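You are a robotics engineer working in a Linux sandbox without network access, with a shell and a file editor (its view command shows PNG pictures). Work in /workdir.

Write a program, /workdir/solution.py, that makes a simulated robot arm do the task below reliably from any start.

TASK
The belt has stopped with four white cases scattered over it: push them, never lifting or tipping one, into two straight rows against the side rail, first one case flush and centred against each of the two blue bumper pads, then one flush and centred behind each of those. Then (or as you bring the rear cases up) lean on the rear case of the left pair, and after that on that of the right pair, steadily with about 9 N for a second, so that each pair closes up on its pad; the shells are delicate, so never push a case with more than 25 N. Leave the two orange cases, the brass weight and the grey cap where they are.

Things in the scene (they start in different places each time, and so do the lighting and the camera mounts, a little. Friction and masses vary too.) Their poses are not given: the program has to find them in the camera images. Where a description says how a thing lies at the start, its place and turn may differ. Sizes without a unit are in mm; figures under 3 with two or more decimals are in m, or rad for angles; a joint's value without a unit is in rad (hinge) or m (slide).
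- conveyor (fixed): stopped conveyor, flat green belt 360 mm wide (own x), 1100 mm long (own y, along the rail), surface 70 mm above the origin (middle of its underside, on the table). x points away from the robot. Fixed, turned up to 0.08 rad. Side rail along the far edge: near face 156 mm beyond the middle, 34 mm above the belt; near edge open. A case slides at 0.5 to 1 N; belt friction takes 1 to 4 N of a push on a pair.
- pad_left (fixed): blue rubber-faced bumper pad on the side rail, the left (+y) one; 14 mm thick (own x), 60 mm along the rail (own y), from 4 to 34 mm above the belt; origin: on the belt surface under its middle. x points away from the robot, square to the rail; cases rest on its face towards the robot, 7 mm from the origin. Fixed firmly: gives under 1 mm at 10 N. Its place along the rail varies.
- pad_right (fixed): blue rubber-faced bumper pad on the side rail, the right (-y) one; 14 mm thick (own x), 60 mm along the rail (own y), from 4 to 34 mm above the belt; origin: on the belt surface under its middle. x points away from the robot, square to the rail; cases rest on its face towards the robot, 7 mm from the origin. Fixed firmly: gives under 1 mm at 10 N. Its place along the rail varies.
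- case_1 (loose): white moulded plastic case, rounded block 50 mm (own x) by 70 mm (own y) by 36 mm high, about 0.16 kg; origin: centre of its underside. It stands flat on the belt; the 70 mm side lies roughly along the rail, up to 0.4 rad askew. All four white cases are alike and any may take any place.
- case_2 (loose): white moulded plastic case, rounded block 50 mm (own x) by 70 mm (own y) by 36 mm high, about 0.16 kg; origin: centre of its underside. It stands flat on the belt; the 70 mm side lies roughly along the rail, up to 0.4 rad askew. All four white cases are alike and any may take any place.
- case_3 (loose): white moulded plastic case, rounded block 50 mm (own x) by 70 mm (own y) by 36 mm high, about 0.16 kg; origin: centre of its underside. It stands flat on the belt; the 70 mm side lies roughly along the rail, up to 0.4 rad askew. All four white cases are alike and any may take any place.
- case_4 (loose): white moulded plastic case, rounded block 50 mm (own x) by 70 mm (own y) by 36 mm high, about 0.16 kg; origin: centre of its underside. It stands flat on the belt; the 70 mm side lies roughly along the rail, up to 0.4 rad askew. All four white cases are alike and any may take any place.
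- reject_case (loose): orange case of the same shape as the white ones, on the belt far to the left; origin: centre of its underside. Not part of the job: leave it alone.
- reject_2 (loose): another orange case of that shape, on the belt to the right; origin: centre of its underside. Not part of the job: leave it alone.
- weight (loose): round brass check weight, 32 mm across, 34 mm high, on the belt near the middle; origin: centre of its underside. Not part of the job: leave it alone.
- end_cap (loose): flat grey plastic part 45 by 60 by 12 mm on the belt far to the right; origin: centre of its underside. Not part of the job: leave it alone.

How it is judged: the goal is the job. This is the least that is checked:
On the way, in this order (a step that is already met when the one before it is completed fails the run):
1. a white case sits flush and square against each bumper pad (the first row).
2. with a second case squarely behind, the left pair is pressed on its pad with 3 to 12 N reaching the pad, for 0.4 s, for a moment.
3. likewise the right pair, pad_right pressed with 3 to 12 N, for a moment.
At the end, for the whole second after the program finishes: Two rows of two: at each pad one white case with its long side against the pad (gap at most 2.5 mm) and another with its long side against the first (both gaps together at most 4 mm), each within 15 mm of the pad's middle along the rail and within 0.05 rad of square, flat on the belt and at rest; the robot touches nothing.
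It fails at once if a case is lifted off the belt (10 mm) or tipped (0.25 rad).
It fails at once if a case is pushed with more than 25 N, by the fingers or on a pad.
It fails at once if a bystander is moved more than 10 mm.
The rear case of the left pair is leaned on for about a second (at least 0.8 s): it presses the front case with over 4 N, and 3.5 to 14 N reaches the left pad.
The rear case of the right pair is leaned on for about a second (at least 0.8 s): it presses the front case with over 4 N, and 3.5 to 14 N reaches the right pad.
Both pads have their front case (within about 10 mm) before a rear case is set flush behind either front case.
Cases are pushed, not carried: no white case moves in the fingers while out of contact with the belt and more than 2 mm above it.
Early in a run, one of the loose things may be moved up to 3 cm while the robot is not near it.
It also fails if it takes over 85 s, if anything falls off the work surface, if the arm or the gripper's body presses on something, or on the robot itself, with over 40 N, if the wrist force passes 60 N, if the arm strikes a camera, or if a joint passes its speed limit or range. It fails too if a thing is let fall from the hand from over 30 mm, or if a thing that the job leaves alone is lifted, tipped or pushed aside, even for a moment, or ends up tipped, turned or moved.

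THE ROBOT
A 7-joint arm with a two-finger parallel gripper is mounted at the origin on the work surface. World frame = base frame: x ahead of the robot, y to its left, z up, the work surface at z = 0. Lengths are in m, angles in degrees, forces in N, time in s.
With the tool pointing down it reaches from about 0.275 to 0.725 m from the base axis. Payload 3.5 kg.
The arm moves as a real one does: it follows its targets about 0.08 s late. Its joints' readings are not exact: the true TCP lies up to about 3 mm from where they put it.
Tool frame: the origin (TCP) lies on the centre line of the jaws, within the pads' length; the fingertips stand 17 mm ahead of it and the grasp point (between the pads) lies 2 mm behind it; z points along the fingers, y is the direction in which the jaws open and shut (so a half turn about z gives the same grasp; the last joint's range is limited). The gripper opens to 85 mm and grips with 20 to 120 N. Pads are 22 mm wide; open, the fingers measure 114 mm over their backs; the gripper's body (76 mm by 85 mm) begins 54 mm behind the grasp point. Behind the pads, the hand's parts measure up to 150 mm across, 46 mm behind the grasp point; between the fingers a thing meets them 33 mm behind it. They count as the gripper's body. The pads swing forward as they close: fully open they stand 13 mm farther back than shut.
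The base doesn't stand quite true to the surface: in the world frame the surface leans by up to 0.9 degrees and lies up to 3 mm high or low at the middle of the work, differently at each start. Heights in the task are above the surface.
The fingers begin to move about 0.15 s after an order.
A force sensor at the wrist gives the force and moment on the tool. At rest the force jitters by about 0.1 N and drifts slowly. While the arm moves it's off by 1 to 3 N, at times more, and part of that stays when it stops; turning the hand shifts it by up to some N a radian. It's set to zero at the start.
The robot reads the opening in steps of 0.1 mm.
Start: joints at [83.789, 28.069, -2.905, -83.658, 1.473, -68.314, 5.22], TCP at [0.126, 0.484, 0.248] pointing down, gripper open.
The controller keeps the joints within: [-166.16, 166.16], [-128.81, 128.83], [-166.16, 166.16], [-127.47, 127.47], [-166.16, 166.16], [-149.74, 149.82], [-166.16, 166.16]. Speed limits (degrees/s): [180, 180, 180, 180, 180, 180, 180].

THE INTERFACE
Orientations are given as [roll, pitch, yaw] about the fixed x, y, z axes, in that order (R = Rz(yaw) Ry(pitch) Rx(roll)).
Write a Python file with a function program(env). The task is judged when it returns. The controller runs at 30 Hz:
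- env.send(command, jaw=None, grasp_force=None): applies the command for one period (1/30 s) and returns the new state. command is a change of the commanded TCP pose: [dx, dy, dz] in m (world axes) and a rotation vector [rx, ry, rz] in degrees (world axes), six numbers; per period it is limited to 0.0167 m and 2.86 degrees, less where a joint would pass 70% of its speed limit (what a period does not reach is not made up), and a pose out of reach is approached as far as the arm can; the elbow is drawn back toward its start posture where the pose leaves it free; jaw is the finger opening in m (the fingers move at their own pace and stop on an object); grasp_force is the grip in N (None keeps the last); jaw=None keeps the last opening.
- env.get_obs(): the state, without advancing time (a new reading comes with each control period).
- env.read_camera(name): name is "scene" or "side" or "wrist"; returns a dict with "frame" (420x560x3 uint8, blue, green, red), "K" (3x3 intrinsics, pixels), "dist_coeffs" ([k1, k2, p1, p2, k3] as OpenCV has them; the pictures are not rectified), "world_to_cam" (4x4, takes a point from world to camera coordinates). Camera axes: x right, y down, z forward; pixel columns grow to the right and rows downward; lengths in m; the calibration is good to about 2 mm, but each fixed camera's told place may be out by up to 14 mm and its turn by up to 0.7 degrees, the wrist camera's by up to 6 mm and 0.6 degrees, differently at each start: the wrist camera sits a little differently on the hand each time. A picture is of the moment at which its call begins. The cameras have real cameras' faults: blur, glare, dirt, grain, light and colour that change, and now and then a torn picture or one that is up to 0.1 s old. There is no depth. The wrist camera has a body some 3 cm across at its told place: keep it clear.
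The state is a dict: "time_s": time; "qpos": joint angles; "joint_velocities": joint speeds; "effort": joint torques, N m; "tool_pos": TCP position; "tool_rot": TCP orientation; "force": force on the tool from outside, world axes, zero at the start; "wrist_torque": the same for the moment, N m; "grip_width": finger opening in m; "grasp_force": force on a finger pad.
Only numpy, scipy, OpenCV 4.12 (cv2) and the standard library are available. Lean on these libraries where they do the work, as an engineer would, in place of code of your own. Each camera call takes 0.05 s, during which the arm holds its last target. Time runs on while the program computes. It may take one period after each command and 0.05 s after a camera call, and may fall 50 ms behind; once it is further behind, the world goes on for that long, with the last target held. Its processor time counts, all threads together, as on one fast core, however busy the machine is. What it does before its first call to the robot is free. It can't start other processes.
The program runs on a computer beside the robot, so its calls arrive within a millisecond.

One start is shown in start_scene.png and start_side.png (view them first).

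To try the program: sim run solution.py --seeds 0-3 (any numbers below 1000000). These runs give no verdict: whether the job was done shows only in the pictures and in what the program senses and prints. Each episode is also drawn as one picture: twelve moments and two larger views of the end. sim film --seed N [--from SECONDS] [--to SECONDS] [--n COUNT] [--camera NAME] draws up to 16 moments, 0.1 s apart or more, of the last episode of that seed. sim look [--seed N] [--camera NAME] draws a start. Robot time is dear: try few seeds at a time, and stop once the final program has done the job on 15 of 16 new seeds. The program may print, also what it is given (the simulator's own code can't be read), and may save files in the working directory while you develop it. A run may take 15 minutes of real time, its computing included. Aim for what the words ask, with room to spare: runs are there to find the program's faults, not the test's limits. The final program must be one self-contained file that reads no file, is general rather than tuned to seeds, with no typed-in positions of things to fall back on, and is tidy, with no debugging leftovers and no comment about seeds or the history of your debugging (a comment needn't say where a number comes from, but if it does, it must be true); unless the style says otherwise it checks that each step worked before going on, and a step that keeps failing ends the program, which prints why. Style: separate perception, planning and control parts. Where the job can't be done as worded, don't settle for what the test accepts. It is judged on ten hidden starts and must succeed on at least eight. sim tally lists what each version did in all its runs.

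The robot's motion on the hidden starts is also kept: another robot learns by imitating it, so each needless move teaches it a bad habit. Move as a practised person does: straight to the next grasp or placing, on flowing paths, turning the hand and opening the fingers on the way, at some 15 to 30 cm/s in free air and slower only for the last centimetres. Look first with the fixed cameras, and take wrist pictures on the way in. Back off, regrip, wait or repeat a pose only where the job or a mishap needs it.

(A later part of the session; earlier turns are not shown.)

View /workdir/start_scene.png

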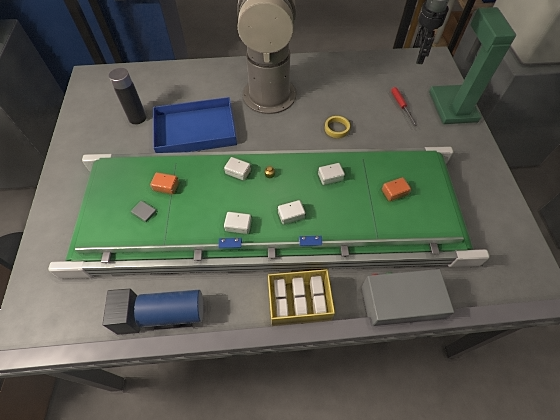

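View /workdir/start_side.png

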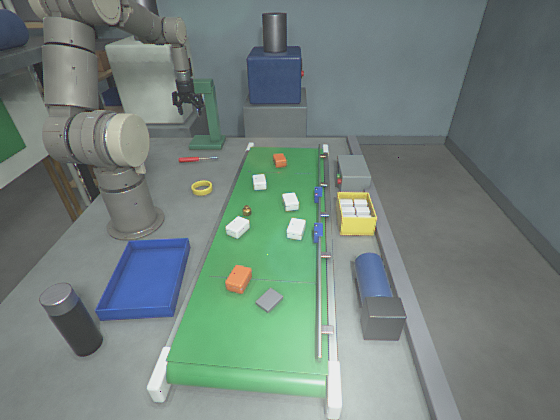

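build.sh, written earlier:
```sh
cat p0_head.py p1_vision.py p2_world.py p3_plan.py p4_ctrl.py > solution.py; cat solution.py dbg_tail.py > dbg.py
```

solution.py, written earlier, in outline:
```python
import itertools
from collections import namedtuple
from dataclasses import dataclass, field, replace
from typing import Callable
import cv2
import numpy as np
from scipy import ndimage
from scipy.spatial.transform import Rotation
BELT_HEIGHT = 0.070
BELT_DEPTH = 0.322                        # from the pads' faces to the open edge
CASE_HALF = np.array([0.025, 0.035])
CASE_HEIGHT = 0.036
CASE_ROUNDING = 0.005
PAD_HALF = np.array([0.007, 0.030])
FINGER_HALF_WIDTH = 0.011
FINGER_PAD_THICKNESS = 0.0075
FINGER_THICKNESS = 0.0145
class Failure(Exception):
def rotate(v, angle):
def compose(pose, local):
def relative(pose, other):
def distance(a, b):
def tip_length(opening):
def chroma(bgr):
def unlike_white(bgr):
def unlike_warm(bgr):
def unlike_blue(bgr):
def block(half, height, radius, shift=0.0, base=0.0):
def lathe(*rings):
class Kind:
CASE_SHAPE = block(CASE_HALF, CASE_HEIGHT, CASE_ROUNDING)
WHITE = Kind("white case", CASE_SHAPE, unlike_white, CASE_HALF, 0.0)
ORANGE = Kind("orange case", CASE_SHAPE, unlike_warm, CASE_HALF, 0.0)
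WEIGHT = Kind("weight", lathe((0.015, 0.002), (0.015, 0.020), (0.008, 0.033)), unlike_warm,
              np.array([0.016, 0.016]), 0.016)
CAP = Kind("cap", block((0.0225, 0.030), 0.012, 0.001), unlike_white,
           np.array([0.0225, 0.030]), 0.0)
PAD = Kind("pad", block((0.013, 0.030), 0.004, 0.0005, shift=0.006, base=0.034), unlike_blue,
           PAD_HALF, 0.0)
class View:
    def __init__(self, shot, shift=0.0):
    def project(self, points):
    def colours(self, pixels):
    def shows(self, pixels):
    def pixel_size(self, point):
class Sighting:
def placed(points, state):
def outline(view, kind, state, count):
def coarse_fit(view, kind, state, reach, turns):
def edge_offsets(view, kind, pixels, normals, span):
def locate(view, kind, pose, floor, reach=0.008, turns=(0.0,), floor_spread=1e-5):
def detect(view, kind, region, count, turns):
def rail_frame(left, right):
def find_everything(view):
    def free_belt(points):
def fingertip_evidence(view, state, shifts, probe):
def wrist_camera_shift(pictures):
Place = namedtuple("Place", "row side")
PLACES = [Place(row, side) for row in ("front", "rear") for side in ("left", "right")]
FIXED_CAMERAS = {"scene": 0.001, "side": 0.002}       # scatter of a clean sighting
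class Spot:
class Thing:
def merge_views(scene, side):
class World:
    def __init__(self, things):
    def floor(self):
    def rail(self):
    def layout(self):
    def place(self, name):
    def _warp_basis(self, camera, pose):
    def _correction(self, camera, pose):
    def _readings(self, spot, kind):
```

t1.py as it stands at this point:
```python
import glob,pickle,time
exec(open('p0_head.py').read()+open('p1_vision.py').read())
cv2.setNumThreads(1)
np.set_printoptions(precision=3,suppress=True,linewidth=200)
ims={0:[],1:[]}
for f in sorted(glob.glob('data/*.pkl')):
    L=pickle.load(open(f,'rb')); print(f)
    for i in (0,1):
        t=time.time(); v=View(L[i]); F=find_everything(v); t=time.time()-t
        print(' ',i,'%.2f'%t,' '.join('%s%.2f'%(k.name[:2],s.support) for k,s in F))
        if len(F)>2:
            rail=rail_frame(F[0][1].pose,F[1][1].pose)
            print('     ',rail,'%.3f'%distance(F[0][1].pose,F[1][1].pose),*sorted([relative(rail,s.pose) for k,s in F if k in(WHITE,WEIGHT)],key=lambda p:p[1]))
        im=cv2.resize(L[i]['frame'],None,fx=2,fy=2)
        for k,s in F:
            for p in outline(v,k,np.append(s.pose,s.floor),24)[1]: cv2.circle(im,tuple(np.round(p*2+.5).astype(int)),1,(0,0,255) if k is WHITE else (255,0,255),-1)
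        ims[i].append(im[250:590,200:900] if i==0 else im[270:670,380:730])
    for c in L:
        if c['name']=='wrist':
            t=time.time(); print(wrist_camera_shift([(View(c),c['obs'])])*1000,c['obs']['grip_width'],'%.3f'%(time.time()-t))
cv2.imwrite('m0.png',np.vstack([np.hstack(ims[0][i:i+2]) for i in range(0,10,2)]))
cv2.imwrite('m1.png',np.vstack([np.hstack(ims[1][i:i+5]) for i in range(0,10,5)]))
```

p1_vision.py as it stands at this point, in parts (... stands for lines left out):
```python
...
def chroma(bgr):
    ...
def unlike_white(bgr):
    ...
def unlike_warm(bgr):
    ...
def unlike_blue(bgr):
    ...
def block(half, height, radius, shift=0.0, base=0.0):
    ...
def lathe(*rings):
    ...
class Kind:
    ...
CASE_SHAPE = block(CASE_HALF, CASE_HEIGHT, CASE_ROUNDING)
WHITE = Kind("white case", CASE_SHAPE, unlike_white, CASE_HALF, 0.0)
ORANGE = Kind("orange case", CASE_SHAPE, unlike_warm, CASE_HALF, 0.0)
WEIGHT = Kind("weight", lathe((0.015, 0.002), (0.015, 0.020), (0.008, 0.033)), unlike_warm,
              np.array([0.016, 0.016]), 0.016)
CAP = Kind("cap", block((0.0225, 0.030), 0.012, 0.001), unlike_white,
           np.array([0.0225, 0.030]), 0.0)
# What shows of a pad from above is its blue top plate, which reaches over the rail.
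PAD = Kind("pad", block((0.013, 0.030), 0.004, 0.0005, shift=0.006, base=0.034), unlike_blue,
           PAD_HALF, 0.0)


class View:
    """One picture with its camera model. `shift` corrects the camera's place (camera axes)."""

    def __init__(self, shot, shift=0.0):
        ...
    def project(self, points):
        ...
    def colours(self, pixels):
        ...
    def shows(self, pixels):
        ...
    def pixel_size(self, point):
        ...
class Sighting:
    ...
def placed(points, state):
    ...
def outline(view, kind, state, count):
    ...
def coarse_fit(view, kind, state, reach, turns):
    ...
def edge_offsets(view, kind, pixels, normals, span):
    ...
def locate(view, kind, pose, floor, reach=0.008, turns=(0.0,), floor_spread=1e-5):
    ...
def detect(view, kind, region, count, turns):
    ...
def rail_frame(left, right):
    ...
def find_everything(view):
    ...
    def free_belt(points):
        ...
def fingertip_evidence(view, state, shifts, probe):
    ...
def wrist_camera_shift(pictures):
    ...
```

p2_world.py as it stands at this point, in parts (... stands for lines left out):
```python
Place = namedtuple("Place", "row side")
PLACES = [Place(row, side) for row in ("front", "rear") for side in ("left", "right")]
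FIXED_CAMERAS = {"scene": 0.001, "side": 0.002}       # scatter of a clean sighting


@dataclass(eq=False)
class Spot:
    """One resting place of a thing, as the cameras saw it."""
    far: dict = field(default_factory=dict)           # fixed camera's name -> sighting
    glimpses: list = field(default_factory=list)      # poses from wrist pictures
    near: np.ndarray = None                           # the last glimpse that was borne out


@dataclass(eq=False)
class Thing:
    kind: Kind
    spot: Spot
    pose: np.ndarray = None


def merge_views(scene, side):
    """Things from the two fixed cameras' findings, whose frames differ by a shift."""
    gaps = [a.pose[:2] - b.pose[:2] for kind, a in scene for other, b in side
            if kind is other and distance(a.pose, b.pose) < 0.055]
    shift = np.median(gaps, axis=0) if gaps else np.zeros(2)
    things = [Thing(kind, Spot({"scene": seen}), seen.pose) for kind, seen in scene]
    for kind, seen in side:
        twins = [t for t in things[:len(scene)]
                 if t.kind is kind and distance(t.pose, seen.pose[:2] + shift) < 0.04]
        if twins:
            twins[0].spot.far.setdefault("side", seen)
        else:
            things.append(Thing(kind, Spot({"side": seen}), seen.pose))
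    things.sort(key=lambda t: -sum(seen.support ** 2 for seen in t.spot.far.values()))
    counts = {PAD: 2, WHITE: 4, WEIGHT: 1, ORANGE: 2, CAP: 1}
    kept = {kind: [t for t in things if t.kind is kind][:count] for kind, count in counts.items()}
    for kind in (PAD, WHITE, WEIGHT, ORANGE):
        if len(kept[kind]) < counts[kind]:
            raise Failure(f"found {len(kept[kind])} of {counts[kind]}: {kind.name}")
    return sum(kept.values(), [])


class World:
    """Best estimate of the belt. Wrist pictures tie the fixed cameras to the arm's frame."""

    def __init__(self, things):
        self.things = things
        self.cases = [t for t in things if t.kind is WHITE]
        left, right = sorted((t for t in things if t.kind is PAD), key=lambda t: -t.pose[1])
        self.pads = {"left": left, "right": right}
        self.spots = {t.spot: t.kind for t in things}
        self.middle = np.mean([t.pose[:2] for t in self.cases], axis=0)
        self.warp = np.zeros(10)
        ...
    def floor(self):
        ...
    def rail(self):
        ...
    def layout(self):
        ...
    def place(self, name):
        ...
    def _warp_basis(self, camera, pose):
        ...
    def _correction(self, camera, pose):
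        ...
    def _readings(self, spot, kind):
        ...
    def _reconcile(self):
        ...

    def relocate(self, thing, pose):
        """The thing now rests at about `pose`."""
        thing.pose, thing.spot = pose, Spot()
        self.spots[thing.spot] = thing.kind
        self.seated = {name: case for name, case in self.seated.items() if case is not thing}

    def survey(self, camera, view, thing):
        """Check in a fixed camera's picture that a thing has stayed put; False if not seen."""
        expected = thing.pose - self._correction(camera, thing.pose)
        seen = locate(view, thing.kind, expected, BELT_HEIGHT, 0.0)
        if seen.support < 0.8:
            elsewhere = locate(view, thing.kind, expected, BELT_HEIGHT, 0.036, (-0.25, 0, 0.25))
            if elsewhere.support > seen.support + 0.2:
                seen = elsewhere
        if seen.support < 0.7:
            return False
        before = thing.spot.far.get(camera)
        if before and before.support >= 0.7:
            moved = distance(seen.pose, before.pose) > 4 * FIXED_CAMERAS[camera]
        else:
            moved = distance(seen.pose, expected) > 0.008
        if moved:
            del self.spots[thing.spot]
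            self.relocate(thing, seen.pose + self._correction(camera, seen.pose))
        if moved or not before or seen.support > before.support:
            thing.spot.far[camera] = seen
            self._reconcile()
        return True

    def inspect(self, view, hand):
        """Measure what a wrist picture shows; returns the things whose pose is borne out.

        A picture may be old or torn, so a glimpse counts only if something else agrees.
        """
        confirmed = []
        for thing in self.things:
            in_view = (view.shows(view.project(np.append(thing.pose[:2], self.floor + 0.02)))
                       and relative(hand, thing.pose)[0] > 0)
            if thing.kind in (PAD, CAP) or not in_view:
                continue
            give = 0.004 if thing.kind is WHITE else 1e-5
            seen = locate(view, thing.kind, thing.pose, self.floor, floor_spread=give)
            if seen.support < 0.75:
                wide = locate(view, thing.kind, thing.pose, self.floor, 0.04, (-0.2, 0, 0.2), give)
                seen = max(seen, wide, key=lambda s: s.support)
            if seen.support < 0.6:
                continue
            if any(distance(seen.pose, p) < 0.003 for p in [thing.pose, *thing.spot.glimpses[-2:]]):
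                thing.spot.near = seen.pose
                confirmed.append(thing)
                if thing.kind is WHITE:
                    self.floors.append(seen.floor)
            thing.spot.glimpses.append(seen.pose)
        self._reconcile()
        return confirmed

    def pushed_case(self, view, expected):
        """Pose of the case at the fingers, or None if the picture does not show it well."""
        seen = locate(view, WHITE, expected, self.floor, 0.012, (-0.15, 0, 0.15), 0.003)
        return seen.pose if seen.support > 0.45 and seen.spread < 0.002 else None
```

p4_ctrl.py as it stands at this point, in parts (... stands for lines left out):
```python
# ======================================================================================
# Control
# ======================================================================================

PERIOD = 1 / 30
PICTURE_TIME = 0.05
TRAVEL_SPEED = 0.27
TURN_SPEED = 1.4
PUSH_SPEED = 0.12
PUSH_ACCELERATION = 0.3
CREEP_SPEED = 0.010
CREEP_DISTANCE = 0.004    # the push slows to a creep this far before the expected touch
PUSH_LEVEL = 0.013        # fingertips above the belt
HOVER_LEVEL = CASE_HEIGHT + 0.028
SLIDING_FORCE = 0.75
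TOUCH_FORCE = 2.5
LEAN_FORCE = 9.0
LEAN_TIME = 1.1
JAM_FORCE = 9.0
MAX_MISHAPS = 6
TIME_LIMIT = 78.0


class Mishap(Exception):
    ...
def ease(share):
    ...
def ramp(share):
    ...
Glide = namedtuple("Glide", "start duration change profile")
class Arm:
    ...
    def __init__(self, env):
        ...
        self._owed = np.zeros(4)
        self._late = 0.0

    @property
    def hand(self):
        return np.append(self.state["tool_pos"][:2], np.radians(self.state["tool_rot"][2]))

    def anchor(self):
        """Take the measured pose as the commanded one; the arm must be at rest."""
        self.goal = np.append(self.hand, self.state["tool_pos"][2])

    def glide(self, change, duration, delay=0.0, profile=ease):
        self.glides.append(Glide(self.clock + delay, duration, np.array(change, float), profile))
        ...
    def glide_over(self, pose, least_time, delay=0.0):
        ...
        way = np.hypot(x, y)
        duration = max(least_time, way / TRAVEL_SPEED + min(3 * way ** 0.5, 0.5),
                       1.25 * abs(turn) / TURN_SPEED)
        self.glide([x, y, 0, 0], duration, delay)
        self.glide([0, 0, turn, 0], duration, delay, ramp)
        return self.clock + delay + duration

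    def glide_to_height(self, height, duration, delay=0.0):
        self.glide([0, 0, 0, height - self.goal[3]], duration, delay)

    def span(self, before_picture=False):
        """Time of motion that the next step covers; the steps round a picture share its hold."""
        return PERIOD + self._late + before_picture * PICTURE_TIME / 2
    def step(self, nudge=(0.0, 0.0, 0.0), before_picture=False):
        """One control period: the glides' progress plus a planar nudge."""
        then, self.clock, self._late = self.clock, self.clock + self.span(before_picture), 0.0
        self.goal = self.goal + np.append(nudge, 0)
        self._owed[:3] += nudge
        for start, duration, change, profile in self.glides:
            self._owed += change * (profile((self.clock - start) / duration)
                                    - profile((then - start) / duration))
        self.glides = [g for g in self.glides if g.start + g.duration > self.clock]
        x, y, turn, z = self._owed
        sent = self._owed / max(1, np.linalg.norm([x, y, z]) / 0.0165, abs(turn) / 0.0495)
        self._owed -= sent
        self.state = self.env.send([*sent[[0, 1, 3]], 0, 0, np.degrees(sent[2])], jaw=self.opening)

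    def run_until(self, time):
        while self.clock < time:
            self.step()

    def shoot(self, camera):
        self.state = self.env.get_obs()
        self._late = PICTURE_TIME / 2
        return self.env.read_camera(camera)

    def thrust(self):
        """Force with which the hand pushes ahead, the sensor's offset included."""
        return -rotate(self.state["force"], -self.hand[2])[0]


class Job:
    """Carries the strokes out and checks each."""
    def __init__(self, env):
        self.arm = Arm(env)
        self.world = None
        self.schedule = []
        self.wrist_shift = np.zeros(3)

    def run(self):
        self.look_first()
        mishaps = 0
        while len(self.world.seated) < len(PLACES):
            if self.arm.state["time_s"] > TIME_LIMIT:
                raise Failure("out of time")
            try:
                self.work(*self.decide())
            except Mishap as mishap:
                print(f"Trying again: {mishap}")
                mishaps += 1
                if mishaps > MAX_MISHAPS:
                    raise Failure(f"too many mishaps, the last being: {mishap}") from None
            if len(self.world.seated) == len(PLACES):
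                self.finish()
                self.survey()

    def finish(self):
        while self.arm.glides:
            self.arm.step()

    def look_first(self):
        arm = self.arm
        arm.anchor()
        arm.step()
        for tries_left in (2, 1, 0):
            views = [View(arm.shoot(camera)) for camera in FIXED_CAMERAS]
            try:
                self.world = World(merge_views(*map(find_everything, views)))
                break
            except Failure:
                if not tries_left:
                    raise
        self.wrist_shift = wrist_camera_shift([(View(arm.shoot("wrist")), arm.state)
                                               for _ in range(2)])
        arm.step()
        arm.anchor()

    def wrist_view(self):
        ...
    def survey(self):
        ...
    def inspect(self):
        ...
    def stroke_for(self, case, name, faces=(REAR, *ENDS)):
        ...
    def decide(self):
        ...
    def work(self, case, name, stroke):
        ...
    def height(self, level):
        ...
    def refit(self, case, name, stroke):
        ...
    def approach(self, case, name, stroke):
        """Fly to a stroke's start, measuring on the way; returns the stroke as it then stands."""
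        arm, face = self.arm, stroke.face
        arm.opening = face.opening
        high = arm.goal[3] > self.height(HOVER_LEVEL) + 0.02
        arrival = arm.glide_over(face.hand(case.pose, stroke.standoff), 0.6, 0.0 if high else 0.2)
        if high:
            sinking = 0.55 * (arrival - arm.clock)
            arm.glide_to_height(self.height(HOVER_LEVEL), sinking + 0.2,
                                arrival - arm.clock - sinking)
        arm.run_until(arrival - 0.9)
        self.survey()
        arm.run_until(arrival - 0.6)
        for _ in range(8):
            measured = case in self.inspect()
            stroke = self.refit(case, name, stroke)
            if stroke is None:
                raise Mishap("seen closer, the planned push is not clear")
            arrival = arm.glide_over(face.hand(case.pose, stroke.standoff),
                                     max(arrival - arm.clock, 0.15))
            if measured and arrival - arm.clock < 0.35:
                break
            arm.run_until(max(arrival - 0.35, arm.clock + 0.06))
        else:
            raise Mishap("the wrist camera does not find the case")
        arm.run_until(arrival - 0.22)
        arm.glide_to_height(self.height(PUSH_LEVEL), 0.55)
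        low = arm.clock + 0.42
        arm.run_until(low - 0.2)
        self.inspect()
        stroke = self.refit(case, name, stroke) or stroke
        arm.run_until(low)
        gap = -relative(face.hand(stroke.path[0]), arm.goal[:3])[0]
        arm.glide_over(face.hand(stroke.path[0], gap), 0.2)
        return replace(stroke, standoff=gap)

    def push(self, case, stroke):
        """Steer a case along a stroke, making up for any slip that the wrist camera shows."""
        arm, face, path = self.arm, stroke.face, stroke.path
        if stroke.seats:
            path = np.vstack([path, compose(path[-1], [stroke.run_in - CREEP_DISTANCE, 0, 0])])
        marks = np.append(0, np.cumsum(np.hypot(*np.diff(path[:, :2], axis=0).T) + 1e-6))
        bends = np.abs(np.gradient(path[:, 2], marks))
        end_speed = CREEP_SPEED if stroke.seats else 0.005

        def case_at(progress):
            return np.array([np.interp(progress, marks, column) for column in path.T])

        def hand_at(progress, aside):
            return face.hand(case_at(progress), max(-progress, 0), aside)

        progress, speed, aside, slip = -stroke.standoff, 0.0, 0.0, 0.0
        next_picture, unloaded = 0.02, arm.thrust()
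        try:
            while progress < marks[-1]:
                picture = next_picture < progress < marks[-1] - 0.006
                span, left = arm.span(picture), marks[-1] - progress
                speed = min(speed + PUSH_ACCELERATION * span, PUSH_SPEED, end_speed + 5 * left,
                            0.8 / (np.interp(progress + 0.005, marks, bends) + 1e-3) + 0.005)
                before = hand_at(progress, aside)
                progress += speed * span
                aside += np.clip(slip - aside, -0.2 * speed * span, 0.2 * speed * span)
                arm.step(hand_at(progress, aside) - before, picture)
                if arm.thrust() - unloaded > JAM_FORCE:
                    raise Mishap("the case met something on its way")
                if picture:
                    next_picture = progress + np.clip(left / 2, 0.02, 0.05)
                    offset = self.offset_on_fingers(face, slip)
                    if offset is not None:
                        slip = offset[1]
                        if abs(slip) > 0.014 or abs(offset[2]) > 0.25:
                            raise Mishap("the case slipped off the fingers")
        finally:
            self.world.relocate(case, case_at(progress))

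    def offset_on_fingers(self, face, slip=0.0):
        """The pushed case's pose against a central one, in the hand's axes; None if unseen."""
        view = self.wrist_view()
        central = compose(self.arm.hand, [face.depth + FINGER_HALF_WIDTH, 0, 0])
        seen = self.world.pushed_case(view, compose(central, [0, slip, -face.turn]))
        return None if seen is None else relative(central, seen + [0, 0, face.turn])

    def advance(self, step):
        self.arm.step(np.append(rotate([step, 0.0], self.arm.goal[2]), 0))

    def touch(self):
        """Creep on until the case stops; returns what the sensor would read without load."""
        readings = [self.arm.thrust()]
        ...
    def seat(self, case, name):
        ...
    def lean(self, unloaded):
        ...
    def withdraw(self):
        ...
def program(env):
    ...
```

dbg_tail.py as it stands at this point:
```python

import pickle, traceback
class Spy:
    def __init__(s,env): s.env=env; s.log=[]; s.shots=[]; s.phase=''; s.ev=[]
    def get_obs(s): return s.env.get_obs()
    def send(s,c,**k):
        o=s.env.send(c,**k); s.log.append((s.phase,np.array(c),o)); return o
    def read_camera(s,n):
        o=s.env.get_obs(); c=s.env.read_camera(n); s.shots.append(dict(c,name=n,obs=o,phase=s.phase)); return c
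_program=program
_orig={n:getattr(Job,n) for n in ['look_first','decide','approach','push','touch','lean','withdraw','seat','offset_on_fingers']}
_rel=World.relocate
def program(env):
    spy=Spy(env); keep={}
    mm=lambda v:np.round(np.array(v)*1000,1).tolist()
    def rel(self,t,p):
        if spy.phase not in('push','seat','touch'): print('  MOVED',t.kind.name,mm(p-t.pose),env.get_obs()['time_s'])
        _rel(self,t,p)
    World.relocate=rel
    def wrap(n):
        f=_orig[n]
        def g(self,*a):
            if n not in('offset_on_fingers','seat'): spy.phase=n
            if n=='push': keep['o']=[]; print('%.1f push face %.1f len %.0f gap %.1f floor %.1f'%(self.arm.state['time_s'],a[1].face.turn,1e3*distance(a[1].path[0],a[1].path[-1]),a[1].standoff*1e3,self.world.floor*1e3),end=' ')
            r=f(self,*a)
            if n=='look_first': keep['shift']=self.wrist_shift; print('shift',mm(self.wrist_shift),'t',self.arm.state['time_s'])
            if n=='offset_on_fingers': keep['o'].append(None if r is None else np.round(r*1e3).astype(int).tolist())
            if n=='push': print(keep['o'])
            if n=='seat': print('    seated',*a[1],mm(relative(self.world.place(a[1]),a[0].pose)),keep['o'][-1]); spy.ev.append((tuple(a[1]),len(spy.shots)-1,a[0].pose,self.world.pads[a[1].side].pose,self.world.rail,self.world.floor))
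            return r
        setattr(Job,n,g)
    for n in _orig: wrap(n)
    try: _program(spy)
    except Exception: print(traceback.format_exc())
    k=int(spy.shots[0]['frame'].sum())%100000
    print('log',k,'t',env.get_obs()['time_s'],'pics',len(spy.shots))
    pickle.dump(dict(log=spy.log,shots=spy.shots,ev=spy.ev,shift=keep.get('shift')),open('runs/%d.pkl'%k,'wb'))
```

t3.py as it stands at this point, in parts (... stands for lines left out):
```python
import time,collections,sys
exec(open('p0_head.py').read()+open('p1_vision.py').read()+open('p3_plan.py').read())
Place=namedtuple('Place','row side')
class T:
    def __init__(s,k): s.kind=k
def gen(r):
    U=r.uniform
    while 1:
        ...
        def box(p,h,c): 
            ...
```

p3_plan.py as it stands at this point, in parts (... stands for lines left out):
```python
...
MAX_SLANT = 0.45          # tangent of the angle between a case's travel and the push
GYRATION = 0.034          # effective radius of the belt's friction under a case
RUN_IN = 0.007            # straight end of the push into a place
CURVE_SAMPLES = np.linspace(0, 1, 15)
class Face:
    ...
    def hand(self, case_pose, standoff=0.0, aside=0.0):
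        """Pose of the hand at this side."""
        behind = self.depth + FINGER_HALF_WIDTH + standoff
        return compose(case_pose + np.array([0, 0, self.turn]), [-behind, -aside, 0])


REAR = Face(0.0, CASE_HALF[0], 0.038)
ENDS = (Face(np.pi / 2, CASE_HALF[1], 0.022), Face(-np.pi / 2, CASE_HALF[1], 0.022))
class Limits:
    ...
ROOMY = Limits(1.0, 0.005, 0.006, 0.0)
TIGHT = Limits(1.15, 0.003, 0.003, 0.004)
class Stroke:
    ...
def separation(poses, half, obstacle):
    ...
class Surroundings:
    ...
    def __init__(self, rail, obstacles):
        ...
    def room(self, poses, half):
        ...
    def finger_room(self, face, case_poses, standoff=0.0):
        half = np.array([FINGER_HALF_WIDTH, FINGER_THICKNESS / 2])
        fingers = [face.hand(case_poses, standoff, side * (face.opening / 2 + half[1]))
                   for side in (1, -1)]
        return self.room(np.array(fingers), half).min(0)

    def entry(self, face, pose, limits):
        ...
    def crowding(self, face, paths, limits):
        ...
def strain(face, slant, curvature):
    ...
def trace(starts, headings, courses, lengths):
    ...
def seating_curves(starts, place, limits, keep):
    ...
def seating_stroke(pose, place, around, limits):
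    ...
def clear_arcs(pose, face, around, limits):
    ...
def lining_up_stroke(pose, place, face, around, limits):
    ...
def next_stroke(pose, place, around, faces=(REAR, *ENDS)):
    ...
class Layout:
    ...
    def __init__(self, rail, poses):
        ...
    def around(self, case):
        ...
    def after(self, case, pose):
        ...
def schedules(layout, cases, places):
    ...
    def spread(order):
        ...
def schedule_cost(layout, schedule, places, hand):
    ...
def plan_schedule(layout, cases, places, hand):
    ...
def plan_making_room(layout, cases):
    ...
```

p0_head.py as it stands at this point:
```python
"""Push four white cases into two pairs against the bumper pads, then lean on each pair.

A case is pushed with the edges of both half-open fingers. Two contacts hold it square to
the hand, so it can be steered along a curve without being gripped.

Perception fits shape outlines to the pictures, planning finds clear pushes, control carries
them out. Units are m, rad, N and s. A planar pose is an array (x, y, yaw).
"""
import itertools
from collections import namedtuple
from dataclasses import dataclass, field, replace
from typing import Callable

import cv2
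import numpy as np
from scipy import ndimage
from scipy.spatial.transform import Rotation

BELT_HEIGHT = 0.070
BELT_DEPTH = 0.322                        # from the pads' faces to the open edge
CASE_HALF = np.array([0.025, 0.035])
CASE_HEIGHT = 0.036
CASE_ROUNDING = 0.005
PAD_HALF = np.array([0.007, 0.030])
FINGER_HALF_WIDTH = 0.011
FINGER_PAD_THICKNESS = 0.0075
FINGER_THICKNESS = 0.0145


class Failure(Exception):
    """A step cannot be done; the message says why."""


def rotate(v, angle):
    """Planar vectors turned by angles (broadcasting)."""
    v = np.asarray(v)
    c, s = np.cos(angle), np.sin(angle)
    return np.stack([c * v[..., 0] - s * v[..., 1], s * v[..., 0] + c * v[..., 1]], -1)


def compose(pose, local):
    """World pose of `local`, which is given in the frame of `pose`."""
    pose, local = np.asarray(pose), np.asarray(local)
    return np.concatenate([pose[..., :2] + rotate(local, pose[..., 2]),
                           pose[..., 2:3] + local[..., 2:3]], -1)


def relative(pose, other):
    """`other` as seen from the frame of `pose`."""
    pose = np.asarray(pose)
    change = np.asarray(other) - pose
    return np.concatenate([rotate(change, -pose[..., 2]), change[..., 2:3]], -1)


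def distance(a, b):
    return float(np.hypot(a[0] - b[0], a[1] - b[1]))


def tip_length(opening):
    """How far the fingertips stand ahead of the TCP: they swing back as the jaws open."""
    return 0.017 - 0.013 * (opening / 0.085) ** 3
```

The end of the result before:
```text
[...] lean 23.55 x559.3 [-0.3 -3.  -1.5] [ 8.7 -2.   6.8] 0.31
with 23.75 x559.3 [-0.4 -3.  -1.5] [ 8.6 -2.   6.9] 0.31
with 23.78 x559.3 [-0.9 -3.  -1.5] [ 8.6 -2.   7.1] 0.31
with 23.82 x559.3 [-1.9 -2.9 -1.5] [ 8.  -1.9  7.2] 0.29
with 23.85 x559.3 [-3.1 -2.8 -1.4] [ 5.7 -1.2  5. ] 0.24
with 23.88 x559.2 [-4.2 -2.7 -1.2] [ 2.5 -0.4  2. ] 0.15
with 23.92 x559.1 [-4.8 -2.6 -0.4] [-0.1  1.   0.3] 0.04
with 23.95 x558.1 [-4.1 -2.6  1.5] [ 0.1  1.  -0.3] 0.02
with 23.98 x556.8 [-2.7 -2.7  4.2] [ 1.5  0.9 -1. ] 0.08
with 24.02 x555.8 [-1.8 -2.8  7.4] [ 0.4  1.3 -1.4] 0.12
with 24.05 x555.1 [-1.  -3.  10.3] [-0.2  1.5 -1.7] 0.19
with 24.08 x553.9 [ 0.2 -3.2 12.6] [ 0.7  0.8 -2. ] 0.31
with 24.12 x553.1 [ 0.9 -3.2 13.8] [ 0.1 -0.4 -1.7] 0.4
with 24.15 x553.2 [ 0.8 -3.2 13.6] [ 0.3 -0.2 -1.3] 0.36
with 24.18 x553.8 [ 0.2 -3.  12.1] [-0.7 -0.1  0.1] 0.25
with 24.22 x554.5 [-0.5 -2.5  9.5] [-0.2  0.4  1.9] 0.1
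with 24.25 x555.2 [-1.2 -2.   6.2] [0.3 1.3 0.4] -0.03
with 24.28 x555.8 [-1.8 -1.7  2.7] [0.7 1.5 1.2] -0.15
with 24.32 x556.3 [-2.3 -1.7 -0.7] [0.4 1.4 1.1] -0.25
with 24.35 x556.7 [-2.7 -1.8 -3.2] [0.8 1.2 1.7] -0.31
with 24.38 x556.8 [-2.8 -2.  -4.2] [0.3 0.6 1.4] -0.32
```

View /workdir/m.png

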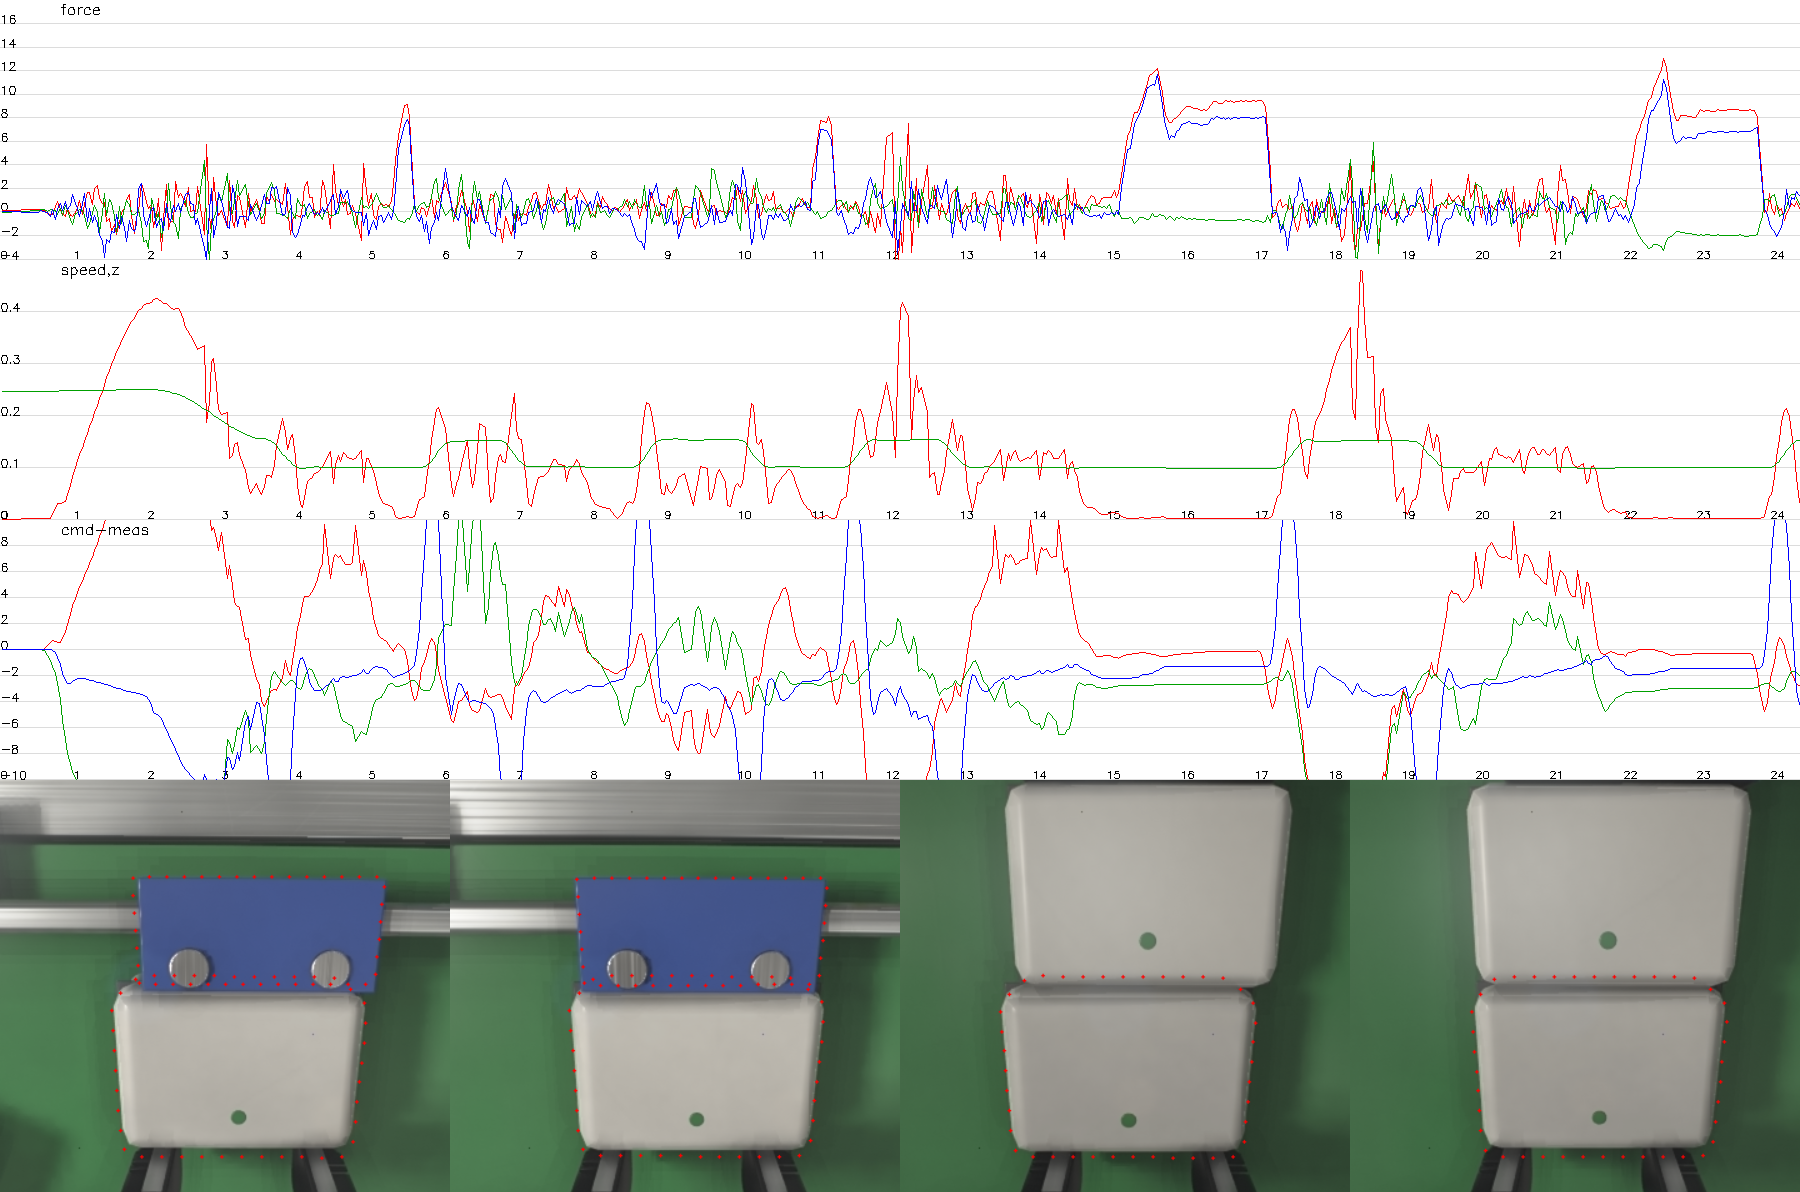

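```bash
cd /workdir; cat > t4.py <<'E'
import pickle,sys
from solution import *
np.set_printoptions(precision=1,suppress=True,linewidth=200)
D=pickle.load(open('runs/81981.pkl','rb')); L=D['log']
for nm,i,cp,pp,rail,fl in D['ev']:
    v=View(D['shots'][i],D['shift'])
    for r in (.004,.005,.006,.007,.008):
        s=locate(v,replace(WHITE,points=block(CASE_HALF,.036,r)),cp,fl,floor_spread=.005)
        c=D['shots'][i-1]; h=np.r_[c['obs']['tool_pos'][:2],np.radians(c['obs']['tool_rot'][2])]; e=compose(h,[.036,0,0])
        s2=locate(View(c,D['shift']),replace(WHITE,points=block(CASE_HALF,.036,r)),e,fl,floor_spread=.005)
        print(nm,r,relative(cp,s.pose)*1e3,'%.1f %.2f'%(s.floor*1e3,s.support),'| in push',relative(e,s2.pose)*1e3,'%.1f %.2f'%(s2.floor*1e3,s2.support))
    if nm[0]=='front':
      for h in (.013,.014,.0145,.015,.016):
        s=locate(v,replace(PAD,points=block((h,.03),.003,.0003,shift=h-.007,base=.034)),pp,fl,floor_spread=.005)
        print('  pad',h,relative(cp,s.pose)*1e3,'%.1f %.2f'%(s.floor*1e3,s.support))
t=np.array([o['time_s'] for _,_,o in L]); P=np.array([o['tool_pos'] for _,_,o in L]); C=np.cumsum([c for _,c,_ in L],0)[:,:3]+P[1]
for lag in (.06,.07,.08):
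  E=P-np.array([np.interp(t-lag,t,c) for c in C.T]).T
  sp=np.r_[0,np.linalg.norm(np.diff(P,axis=0),axis=1)/np.diff(t)]
  print(lag,[(E[(t<T)&(sp>.03)&(sp<.13)].mean(0)*1e3) for T in (2,3.5,4,5,10,25)])
E
python3 t4.py
```

```text
('front', 'right') 0.004 [ 1.4 -0.  -1.8] 64.8 0.62 | in push [ 1.3 -1.3 -4.2] 65.0 0.89
('front', 'right') 0.005 [-5.2 -0.   3.2] 65.9 0.52 | in push [ 1.7 -1.3 -4.4] 66.3 0.89
('front', 'right') 0.006 [1.9 0.  0.8] 67.1 0.62 | in push [ 2.1 -1.3 -4.3] 67.7 0.88
('front', 'right') 0.007 [ 2.2  0.1 -3.7] 68.5 0.66 | in push [ 2.4 -1.3 -4.2] 69.1 0.88
('front', 'right') 0.008 [ 2.4  0.  -0.8] 69.7 0.62 | in push [ 2.9 -1.3 -4. ] 70.5 0.88
  pad 0.013 [35.4 -4.8  1.8] 68.3 0.68
  pad 0.014 [33.6 -4.9  1. ] 67.4 0.96
  pad 0.0145 [32.8 -5.   2.9] 66.5 0.96
  pad 0.015 [31.6 -4.9  2.1] 67.6 0.66
  pad 0.016 [29.5 -4.9  1.7] 67.7 0.66
('front', 'left') 0.004 [ 1.3 -0.   0.3] 66.3 0.59 | in push [  4.5  -4.6 -51.8] 66.7 0.98
('front', 'left') 0.005 [1.5 0.  0. ] 67.5 0.61 | in push [  4.7  -4.6 -49.8] 67.9 0.96
('front', 'left') 0.006 [ 1.7  0.  -2.1] 68.6 0.61 | in push [  4.9  -4.6 -52.2] 69.4 0.96
('front', 'left') 0.007 [ 2.   0.  -2.4] 69.9 0.59 | in push [  5.1  -4.6 -52.2] 70.9 0.96
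('front', 'left') 0.008 [-4.   0.  -2.5] 70.6 0.52 | in push [  5.4  -4.6 -53.5] 72.6 0.95
  pad 0.013 [35.3  0.1 -3.9] 70.2 0.68
  pad 0.014 [33.6  0.  -1.3] 69.2 0.96
  pad 0.0145 [32.7 -0.  -1.7] 68.4 0.96
  pad 0.015 [31.5  0.1 -2.3] 69.5 0.66
  pad 0.016 [29.4  0.1 -2.3] 69.6 0.66
('rear', 'left') 0.004 [ 1.6  0.  -0.8] 67.0 0.61 | in push [ 1.4  0.8 -5.6] 67.2 0.88
('rear', 'left') 0.005 [ 1.7  0.  -0.7] 68.1 0.64 | in push [ 1.7  0.9 -6.3] 68.4 0.88
('rear', 'left') 0.006 [ 1.9 -0.  -0.1] 69.2 0.59 | in push [ 2.1  0.9 -5.1] 69.8 0.89
('rear', 'left') 0.007 [2.3 0.  0.1] 70.6 0.62 | in push [ 2.5  0.9 -3. ] 71.2 0.91
('rear', 'left') 0.008 [ 2.5 -0.   1.8] 71.8 0.59 | in push [ 3.   0.9 -5.4] 72.6 0.89
('rear', 'right') 0.004 [ 1.3 -0.   0.9] 64.3 0.59 | in push [ 1.1 -3.  -3.1] 64.2 0.88
('rear', 'right') 0.005 [ 1.5  0.  -0.1] 65.4 0.59 | in push [ 1.5 -3.  -4. ] 65.5 0.89
('rear', 'right') 0.006 [ 1.7 -0.   0.8] 66.6 0.61 | in push [ 1.9 -3.  -4.2] 66.8 0.89
('rear', 'right') 0.007 [ 2.   0.  -1.5] 68.0 0.57 | in push [ 2.3 -3.  -5.1] 68.2 0.86
('rear', 'right') 0.008 [ 2.2  0.  -3. ] 69.2 0.61 | in push [ 2.7 -3.  -5.4] 69.7 0.88
0.06 [array([0.4, 3.7, 2.2]), array([-0. ,  3.5,  2.8]), array([0.9, 3.5, 3.2]), array([0.4, 3.3, 2.7]), array([1.4, 2.1, 3. ]), array([1.2, 2.5, 2.8])]
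0.07 [array([0.8, 3. , 2.2]), array([0.4, 2.9, 2.6]), array([1.2, 2.9, 2.9]), array([1. , 3. , 2.5]), array([1.6, 2.3, 2.9]), array([1.6, 2.6, 2.7])]
0.08 [array([1.2, 2.4, 2.2]), array([0.7, 2.3, 2.4]), array([1.4, 2.4, 2.6]), array([1.5, 2.7, 2.3]), array([1.8, 2.4, 2.9]), array([2. , 2.7, 2.7])]
```

```bash
cd /workdir; cat > ed.py <<'E'
def edit(f,*pairs):
    s=open(f).read()
    for p in pairs:
        if len(p)==2:
            assert s.count(p[0])==1,(f,p[0],s.count(p[0])); s=s.replace(*p)
        else:
            a=s.index(p[0]); b=s.index(p[1],a); s=s[:a]+p[2]+s[b:]
    open(f,'w').write(s)
E
python3 - <<'E'
from ed import edit
edit('p1_vision.py',("block((0.013, 0.030), 0.004, 0.0005, shift=0.006, base=0.034)","block((0.014, 0.030), 0.003, 0.0003, shift=0.007, base=0.034)"))
edit('p2_world.py',
('''        if seen.support < 0.7:
            return False
''','''        if seen.support < 0.7 or self._taken(seen.pose, thing):
            return False
'''),
('''        if moved or not before or seen.support > before.support:
''','''        better = moved or not before or seen.support > before.support
        if better and thing not in self.seated.values():
'''),
('''    def survey(self''','''    def seat(self, name, case, pose):
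        case.spot.near = pose
        self.seated[name] = case
        self._reconcile()

    def _taken(self, pose, thing):
        return any(distance(pose, t.pose) < 0.025 for t in self.things if t is not thing)

    def survey(self'''),
("if thing.kind in (PAD, CAP) or not in_view:","if thing.kind in (PAD, CAP) or thing in self.seated.values() or not in_view:"),
("if seen.support < 0.6:","if seen.support < 0.6 or self._taken(seen.pose, thing):"),
('''    def pushed_case''','''    def inspect_pad(self, view, side):
        """Measure a pad in a wrist picture taken at rest."""
        pad = self.pads[side]
        seen = locate(view, PAD, np.append(pad.pose[:2], self.rail[2]), self.floor, 0.016,
                      floor_spread=0.003)
        if seen.support > 0.75:
            pad.spot.near = seen.pose
            self._reconcile()

    def pushed_case'''))
edit('p4_ctrl.py',
("TRAVEL_SPEED = 0.27\nTURN_SPEED = 1.4\n","ARM_LAG = 0.08\nTRAVEL_SPEED = 0.29\nTURN_SPEED = 1.4\nRAMP_TIME = 0.4\n"),
("def ease(","    @property\n    def hand",'''@dataclass
class Glide:
    """A change of pose that speeds up smoothly, cruises and slows down again."""
    start: float
    duration: float
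    change: np.ndarray

    def done_by(self, time):
        ramp = min(RAMP_TIME, self.duration / 2)
        elapsed = min(max(time - self.start, 0.0), self.duration)
        edge = min(elapsed, self.duration - elapsed)
        way = (edge - ramp / np.pi * np.sin(np.pi * edge / ramp)) / 2 if edge < ramp else edge - ramp / 2
        share = way / (self.duration - ramp)
        return self.change * (share if edge == elapsed else 1 - share)


class Arm:
    """Moves the downward-pointing hand, (x, y, yaw, z), as a sum of overlapping glides."""

    def __init__(self, env):
        self.env = env
        self.state = env.get_obs()
        self.clock = 0.0
        self.glides = []
        self.opening = None
        # Where the hand will be once the glides are over.
        self.goal = np.append(self.hand, self.state["tool_pos"][2])
        self.loads = deque(maxlen=24)
        self._trail = deque([np.append(self.state["time_s"], self.state["tool_pos"])], maxlen=6)
        self._offsets = []
        self._trim = np.zeros(3)
        self._owed = np.zeros(4)
        self._late = 0.0

'''),
("    def anchor(","    def glide_to_height",'''    def glide(self, change, duration, delay=0.0):
        self.glides.append(Glide(self.clock + delay, duration, np.array(change, float)))
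        self.goal = self.goal + change

    def glide_over(self, pose, least_time, delay=0.0):
        """Glide level to a planar pose."""
        x, y, turn = pose - self.goal[:3]
        cruise = max(np.hypot(x, y) / TRAVEL_SPEED, abs(turn) / TURN_SPEED)
        self.glide([x, y, turn, 0], max(least_time, cruise + min(cruise ** 0.5, RAMP_TIME)), delay)

    def arrival(self):
        """The time at which the level glides are all but over."""
        time = self.clock
        while True:
            left = sum((np.abs(g.change - g.done_by(time)) for g in self.glides), np.zeros(4))
            if np.hypot(left[0], left[1]) + 0.03 * left[2] < 0.001:
                return time
            time += PERIOD

'''),
('''        for start, duration, change, profile in''','''        self.glides = [g for''','''        for glide in self.glides:
            self._owed += glide.done_by(self.clock) - glide.done_by(then)
'''),
('''jaw=self.opening)
''','''jaw=self.opening)
        force = self.state["force"]
        self.loads.append(-np.append(rotate(force, -self.hand[2]), force[2]))
        self._trim_offset(sent[[0, 1, 3]])

    def _trim_offset(self, sent):
        """Take out the steady offset between the commanded and the measured position."""
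        now = self.state["time_s"]
        self._trail.append(np.append(now, self._trail[-1][1:] + sent))
        times, *axes = np.transpose(self._trail)
        if self.clock > 0.3 and 0.03 < np.linalg.norm(sent) / PERIOD < 0.15:
            due = [np.interp(now - ARM_LAG, times, axis) for axis in axes]
            self._offsets.append(self.state["tool_pos"] - due)
        if self._offsets:
            change = np.clip(np.mean(self._offsets, 0) - self._trim, -0.0004, 0.0004)
            self._trim += change
            self._owed[[0, 1, 3]] -= change
'''),
("    def thrust(","class Job",'''    def usual_load(self):
        """Typical force of the hand lately (ahead, left, up), the sensor's offset included."""
        return np.median(self.loads, axis=0)


'''),
("        self.wrist_shift = np.zeros(3)\n","        self.wrist_shift = np.zeros(3)\n        self.clear_time = 0.0             # when the rising fingers are about to clear the cases\n"),
('''            if len(self.world.seated) == len(PLACES):
                self.finish()
                self.survey()
''','''        self.finish()
'''),
("        arm.anchor()\n        arm.step()\n",""),("        arm.step()\n        arm.anchor()\n",""),
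("    def survey(","    def inspect(",'''    def survey(self, cameras):
        """Look with fixed cameras, on the move, for anything that has been shifted."""
        views = {}
        for camera in cameras:
            self.arm.step(before_picture=True)
            views[camera] = View(self.arm.shoot(camera))
        things = [t for t in self.world.things
                  if t.kind is not PAD and distance(t.pose, self.arm.hand) > 0.055]
        for number, thing in enumerate(things, 1):
            for camera, view in views.items():
                if self.world.survey(camera, view, thing):
                    break
            if number % 3 == 0:
                self.arm.step()

'''),
("        high = arm.goal[3]","        self.inspect()\n        stroke = self.refit(case, name, stroke) or",'''        arm.glide_over(face.hand(case.pose, stroke.standoff), 0.6,
                       max(self.clear_time - arm.clock, 0))
        if arm.goal[3] > self.height(HOVER_LEVEL) + 0.02:
            flight = arm.arrival() - arm.clock
            arm.glide_to_height(self.height(HOVER_LEVEL), 0.6 * flight + 0.15, 0.4 * flight)
            arm.run_until(arm.arrival() - 1.0)
            self.inspect()
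            self.survey(["scene"])
        arm.run_until(arm.arrival() - 0.5)
        for _ in range(8):
            measured = case in self.inspect()
            stroke = self.refit(case, name, stroke)
            if stroke is None:
                raise Mishap("seen closer, the planned push is not clear")
            arm.glide_over(face.hand(case.pose, stroke.standoff),
                           max(arm.arrival() - arm.clock, 0.2))
            if measured and arm.arrival() - arm.clock < 0.3:
                break
            arm.run_until(max(arm.arrival() - 0.28, arm.clock + 0.03))
        else:
            self.survey(FIXED_CAMERAS)
            raise Mishap("the wrist camera does not find the case")
        arm.run_until(arm.arrival() - 0.25)
        arm.glide_to_height(self.height(PUSH_LEVEL), 0.6)
        low = arm.clock + 0.4
        arm.run_until(low - 0.2)
'''),
("        end_speed = CREEP_SPEED if stroke.seats else 0.005\n",""),
("        next_picture, unloaded = 0.02, arm.thrust()\n","        next_picture = 0.015\n"),
("                speed = min(speed + PUSH","                before =",'''                braking = CREEP_SPEED + min(np.sqrt(PUSH_ACCELERATION * left),
                                            5 * left if stroke.seats else np.inf)
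                turning = PUSH_TURN_SPEED / np.interp(progress + 0.005, marks, bends).clip(1, 40)
                speed = min(speed + PUSH_ACCELERATION * span, PUSH_SPEED, braking, turning)
'''),
("PUSH_ACCELERATION = 0.3\n","PUSH_ACCELERATION = 0.35\nPUSH_TURN_SPEED = 0.9\n"),
('''                if arm.thrust() - unloaded > JAM_FORCE:
''','''                resistance = arm.loads[-1][0] - arm.usual_load()[0]
                if stroke.seats and left < 0.006 and resistance > TOUCH_FORCE:
                    break
                if resistance > JAM_FORCE:
'''),
("    def advance(","def program",'''    def advance(self, velocity):
        """One period at a velocity given in the hand's axes (ahead, left, up)."""
        step = np.multiply(velocity, PERIOD)
        self.arm.glide([*rotate(step, self.arm.goal[2]), 0, step[2]], PERIOD)
        self.arm.step()

    def touch(self):
        """Creep on until the case stops; returns what the sensor would read without load."""
        for _ in range(int((CREEP_DISTANCE + 0.015) / (CREEP_SPEED * PERIOD))):
            sliding = self.arm.usual_load()
            if self.arm.loads[-1][0] - sliding[0] > TOUCH_FORCE:
                return sliding - [SLIDING_FORCE, 0, 0]
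            self.advance([CREEP_SPEED, 0, 0])
        raise Mishap("the case met nothing where its place should be")

    def seat(self, case, name):
        """Bring a case home by feel, check where it sits, and lean on it if it is a rear one."""
        unloaded = self.touch()
        for _ in range(3):
            view = self.wrist_view()
            offset = self.offset_on_fingers(view, REAR)
            if offset is not None:
                break
        else:
            raise Mishap("the wrist camera does not show the seated case")
        if name.row == "front":
            self.world.inspect_pad(view, name.side)
        case.pose = compose(self.arm.hand, [REAR.depth + FINGER_REACH, *offset[1:]])
        error = relative(self.world.place(name), case.pose)
        if np.any(np.abs(error) > [0.007 if name.row == "front" else 0.004, 0.009, 0.04]):
            raise Mishap(f"the {name.side} {name.row} case is off by {np.round(error, 3)}")
        if name.row == "rear":
            self.lean(unloaded)
        self.world.seat(name, case, case.pose)

    def lean(self, unloaded):
        """Hold the leaning force steady for about a second.

        As the arm yields, the fingers drag the case down onto the belt, whose friction would
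        then take up much of the push, so the force is kept level as well.
        """
        held, loads = 0.0, self.arm.loads
        for _ in range(int(5 / PERIOD)):
            shortfall = LEAN_LOAD - (loads[-1] - unloaded)
            steady = abs(shortfall[0]) < 1.5 and abs(shortfall[2]) < 3.0
            held = held + PERIOD if steady else 0.0
            if held >= LEAN_TIME:
                return
            coming = 2 * (loads[-1] - loads[-4]) 
            self.advance(np.clip(LEAN_GAIN * (shortfall - coming), -CREEP_SPEED, CREEP_SPEED))
        raise Mishap("the leaning force did not settle")

    def withdraw(self):
        """Ease off the case and rise, looking round meanwhile; the next move blends in."""
        arm = self.arm
        arm.glide([*rotate([-0.005, 0.0], arm.goal[2]), 0, 0], 0.28)
        arm.glide_to_height(self.height(HOVER_LEVEL), 0.55, 0.12)
        self.clear_time = arm.clock + 0.29
        self.survey(FIXED_CAMERAS)


'''),
("LEAN_FORCE = 9.0\n","LEAN_LOAD = np.array([9.0, 0.0, -0.7])            # ahead, left, up\nLEAN_GAIN = np.array([0.0004, 0.0002, 0.0005])    # m/s for each N short\n"),
("self.offset_on_fingers(face, slip)","self.offset_on_fingers(self.wrist_view(), face, slip)"),
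("def offset_on_fingers(self, face","def offset_on_fingers(self, view, face"),
("        view = self.wrist_view()\n        central = compose(self.arm.hand, [face.depth + FINGER_HALF_WIDTH","        central = compose(self.arm.hand, [face.depth + FINGER_REACH"),
)
edit('p3_plan.py',("self.depth + FINGER_HALF_WIDTH + standoff","self.depth + FINGER_REACH + standoff"),("np.array([FINGER_HALF_WIDTH, FINGER_T","np.array([FINGER_REACH, FINGER_T"))
edit('p0_head.py',("FINGER_HALF_WIDTH = 0.011\n","FINGER_HALF_WIDTH = 0.011\nFINGER_REACH = 0.012                      # from the TCP to the side of a pushed case\n"))
edit('dbg_tail.py',("            if n=='push': print(keep['o'])\n","""            if n=='push': print(keep['o'])
            if n=='touch': print('    creep steps',len(spy.log)-n0,'zero',r.round(1),end='')
            if n=='lean':
                F=np.array([-np.append(rotate(o['force'],-self.arm.hand[2]),o['force'][2]) for _,_,o in spy.log[n0:]])-a[0]
                print(' lean %.1fs peak %.1f mean'%(len(F)/30,F[:,0].max()),F[-33:].mean(0).round(1),'sd',F[-33:].std(0).round(1),'upmax %.1f'%F[:,2].max(),end='')
"""),("            r=f(self,*a)","            n0=len(spy.log); r=f(self,*a)"))
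E
sh build.sh; sim run dbg.py --seeds 4-5
```

```text
seed 4: stopped at 0.00 s: the program stopped with an error, or used up its computing time (0.0 s)
  peaks (forces smoothed over 0.04 s; joint_speed as a share of its limit): {'wrist_N': 0.0, 'joint_speed': 0.0}
  printed:
    Traceback (most recent call last):
      File "/workdir/dbg.py", line 1252, in program
        k=int(spy.shots[0]['frame'].sum())%100000
              ~~~~~~~~~^^^
    IndexError: list index out of range
    Traceback (most recent call last):
      File "/workdir/dbg.py", line 1250, in program
        try: _program(spy)
             ~~~~~~~~^^^^^
      File "/workdir/dbg.py", line 1207, in program
        job = Job(env)
      File "/workdir/dbg.py", line 960, in __init__
        self.arm = Arm(env)
                   ~~~^^^^^
      File "/workdir/dbg.py", line 876, in __init__
        self.loads = deque(maxlen=24)
                     ^^^^^
    NameError: name 'deque' is not defined
seed 5: stopped at 0.00 s: the program stopped with an error, or used up its computing time (0.0 s)
  peaks (forces smoothed over 0.04 s; joint_speed as a share of its limit): {'wrist_N': 0.0, 'joint_speed': 0.0}
  printed:
    Traceback (most recent call last):
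      File "/workdir/dbg.py", line 1252, in program
        k=int(spy.shots[0]['frame'].sum())%100000
              ~~~~~~~~~^^^
    IndexError: list index out of range
    Traceback (most recent call last):
      File "/workdir/dbg.py", line 1250, in program
        try: _program(spy)
             ~~~~~~~~^^^^^
      File "/workdir/dbg.py", line 1207, in program
        job = Job(env)
      File "/workdir/dbg.py", line 960, in __init__
        self.arm = Arm(env)
                   ~~~^^^^^
      File "/workdir/dbg.py", line 876, in __init__
        self.loads = deque(maxlen=24)
                     ^^^^^
    NameError: name 'deque' is not defined
2 run
```

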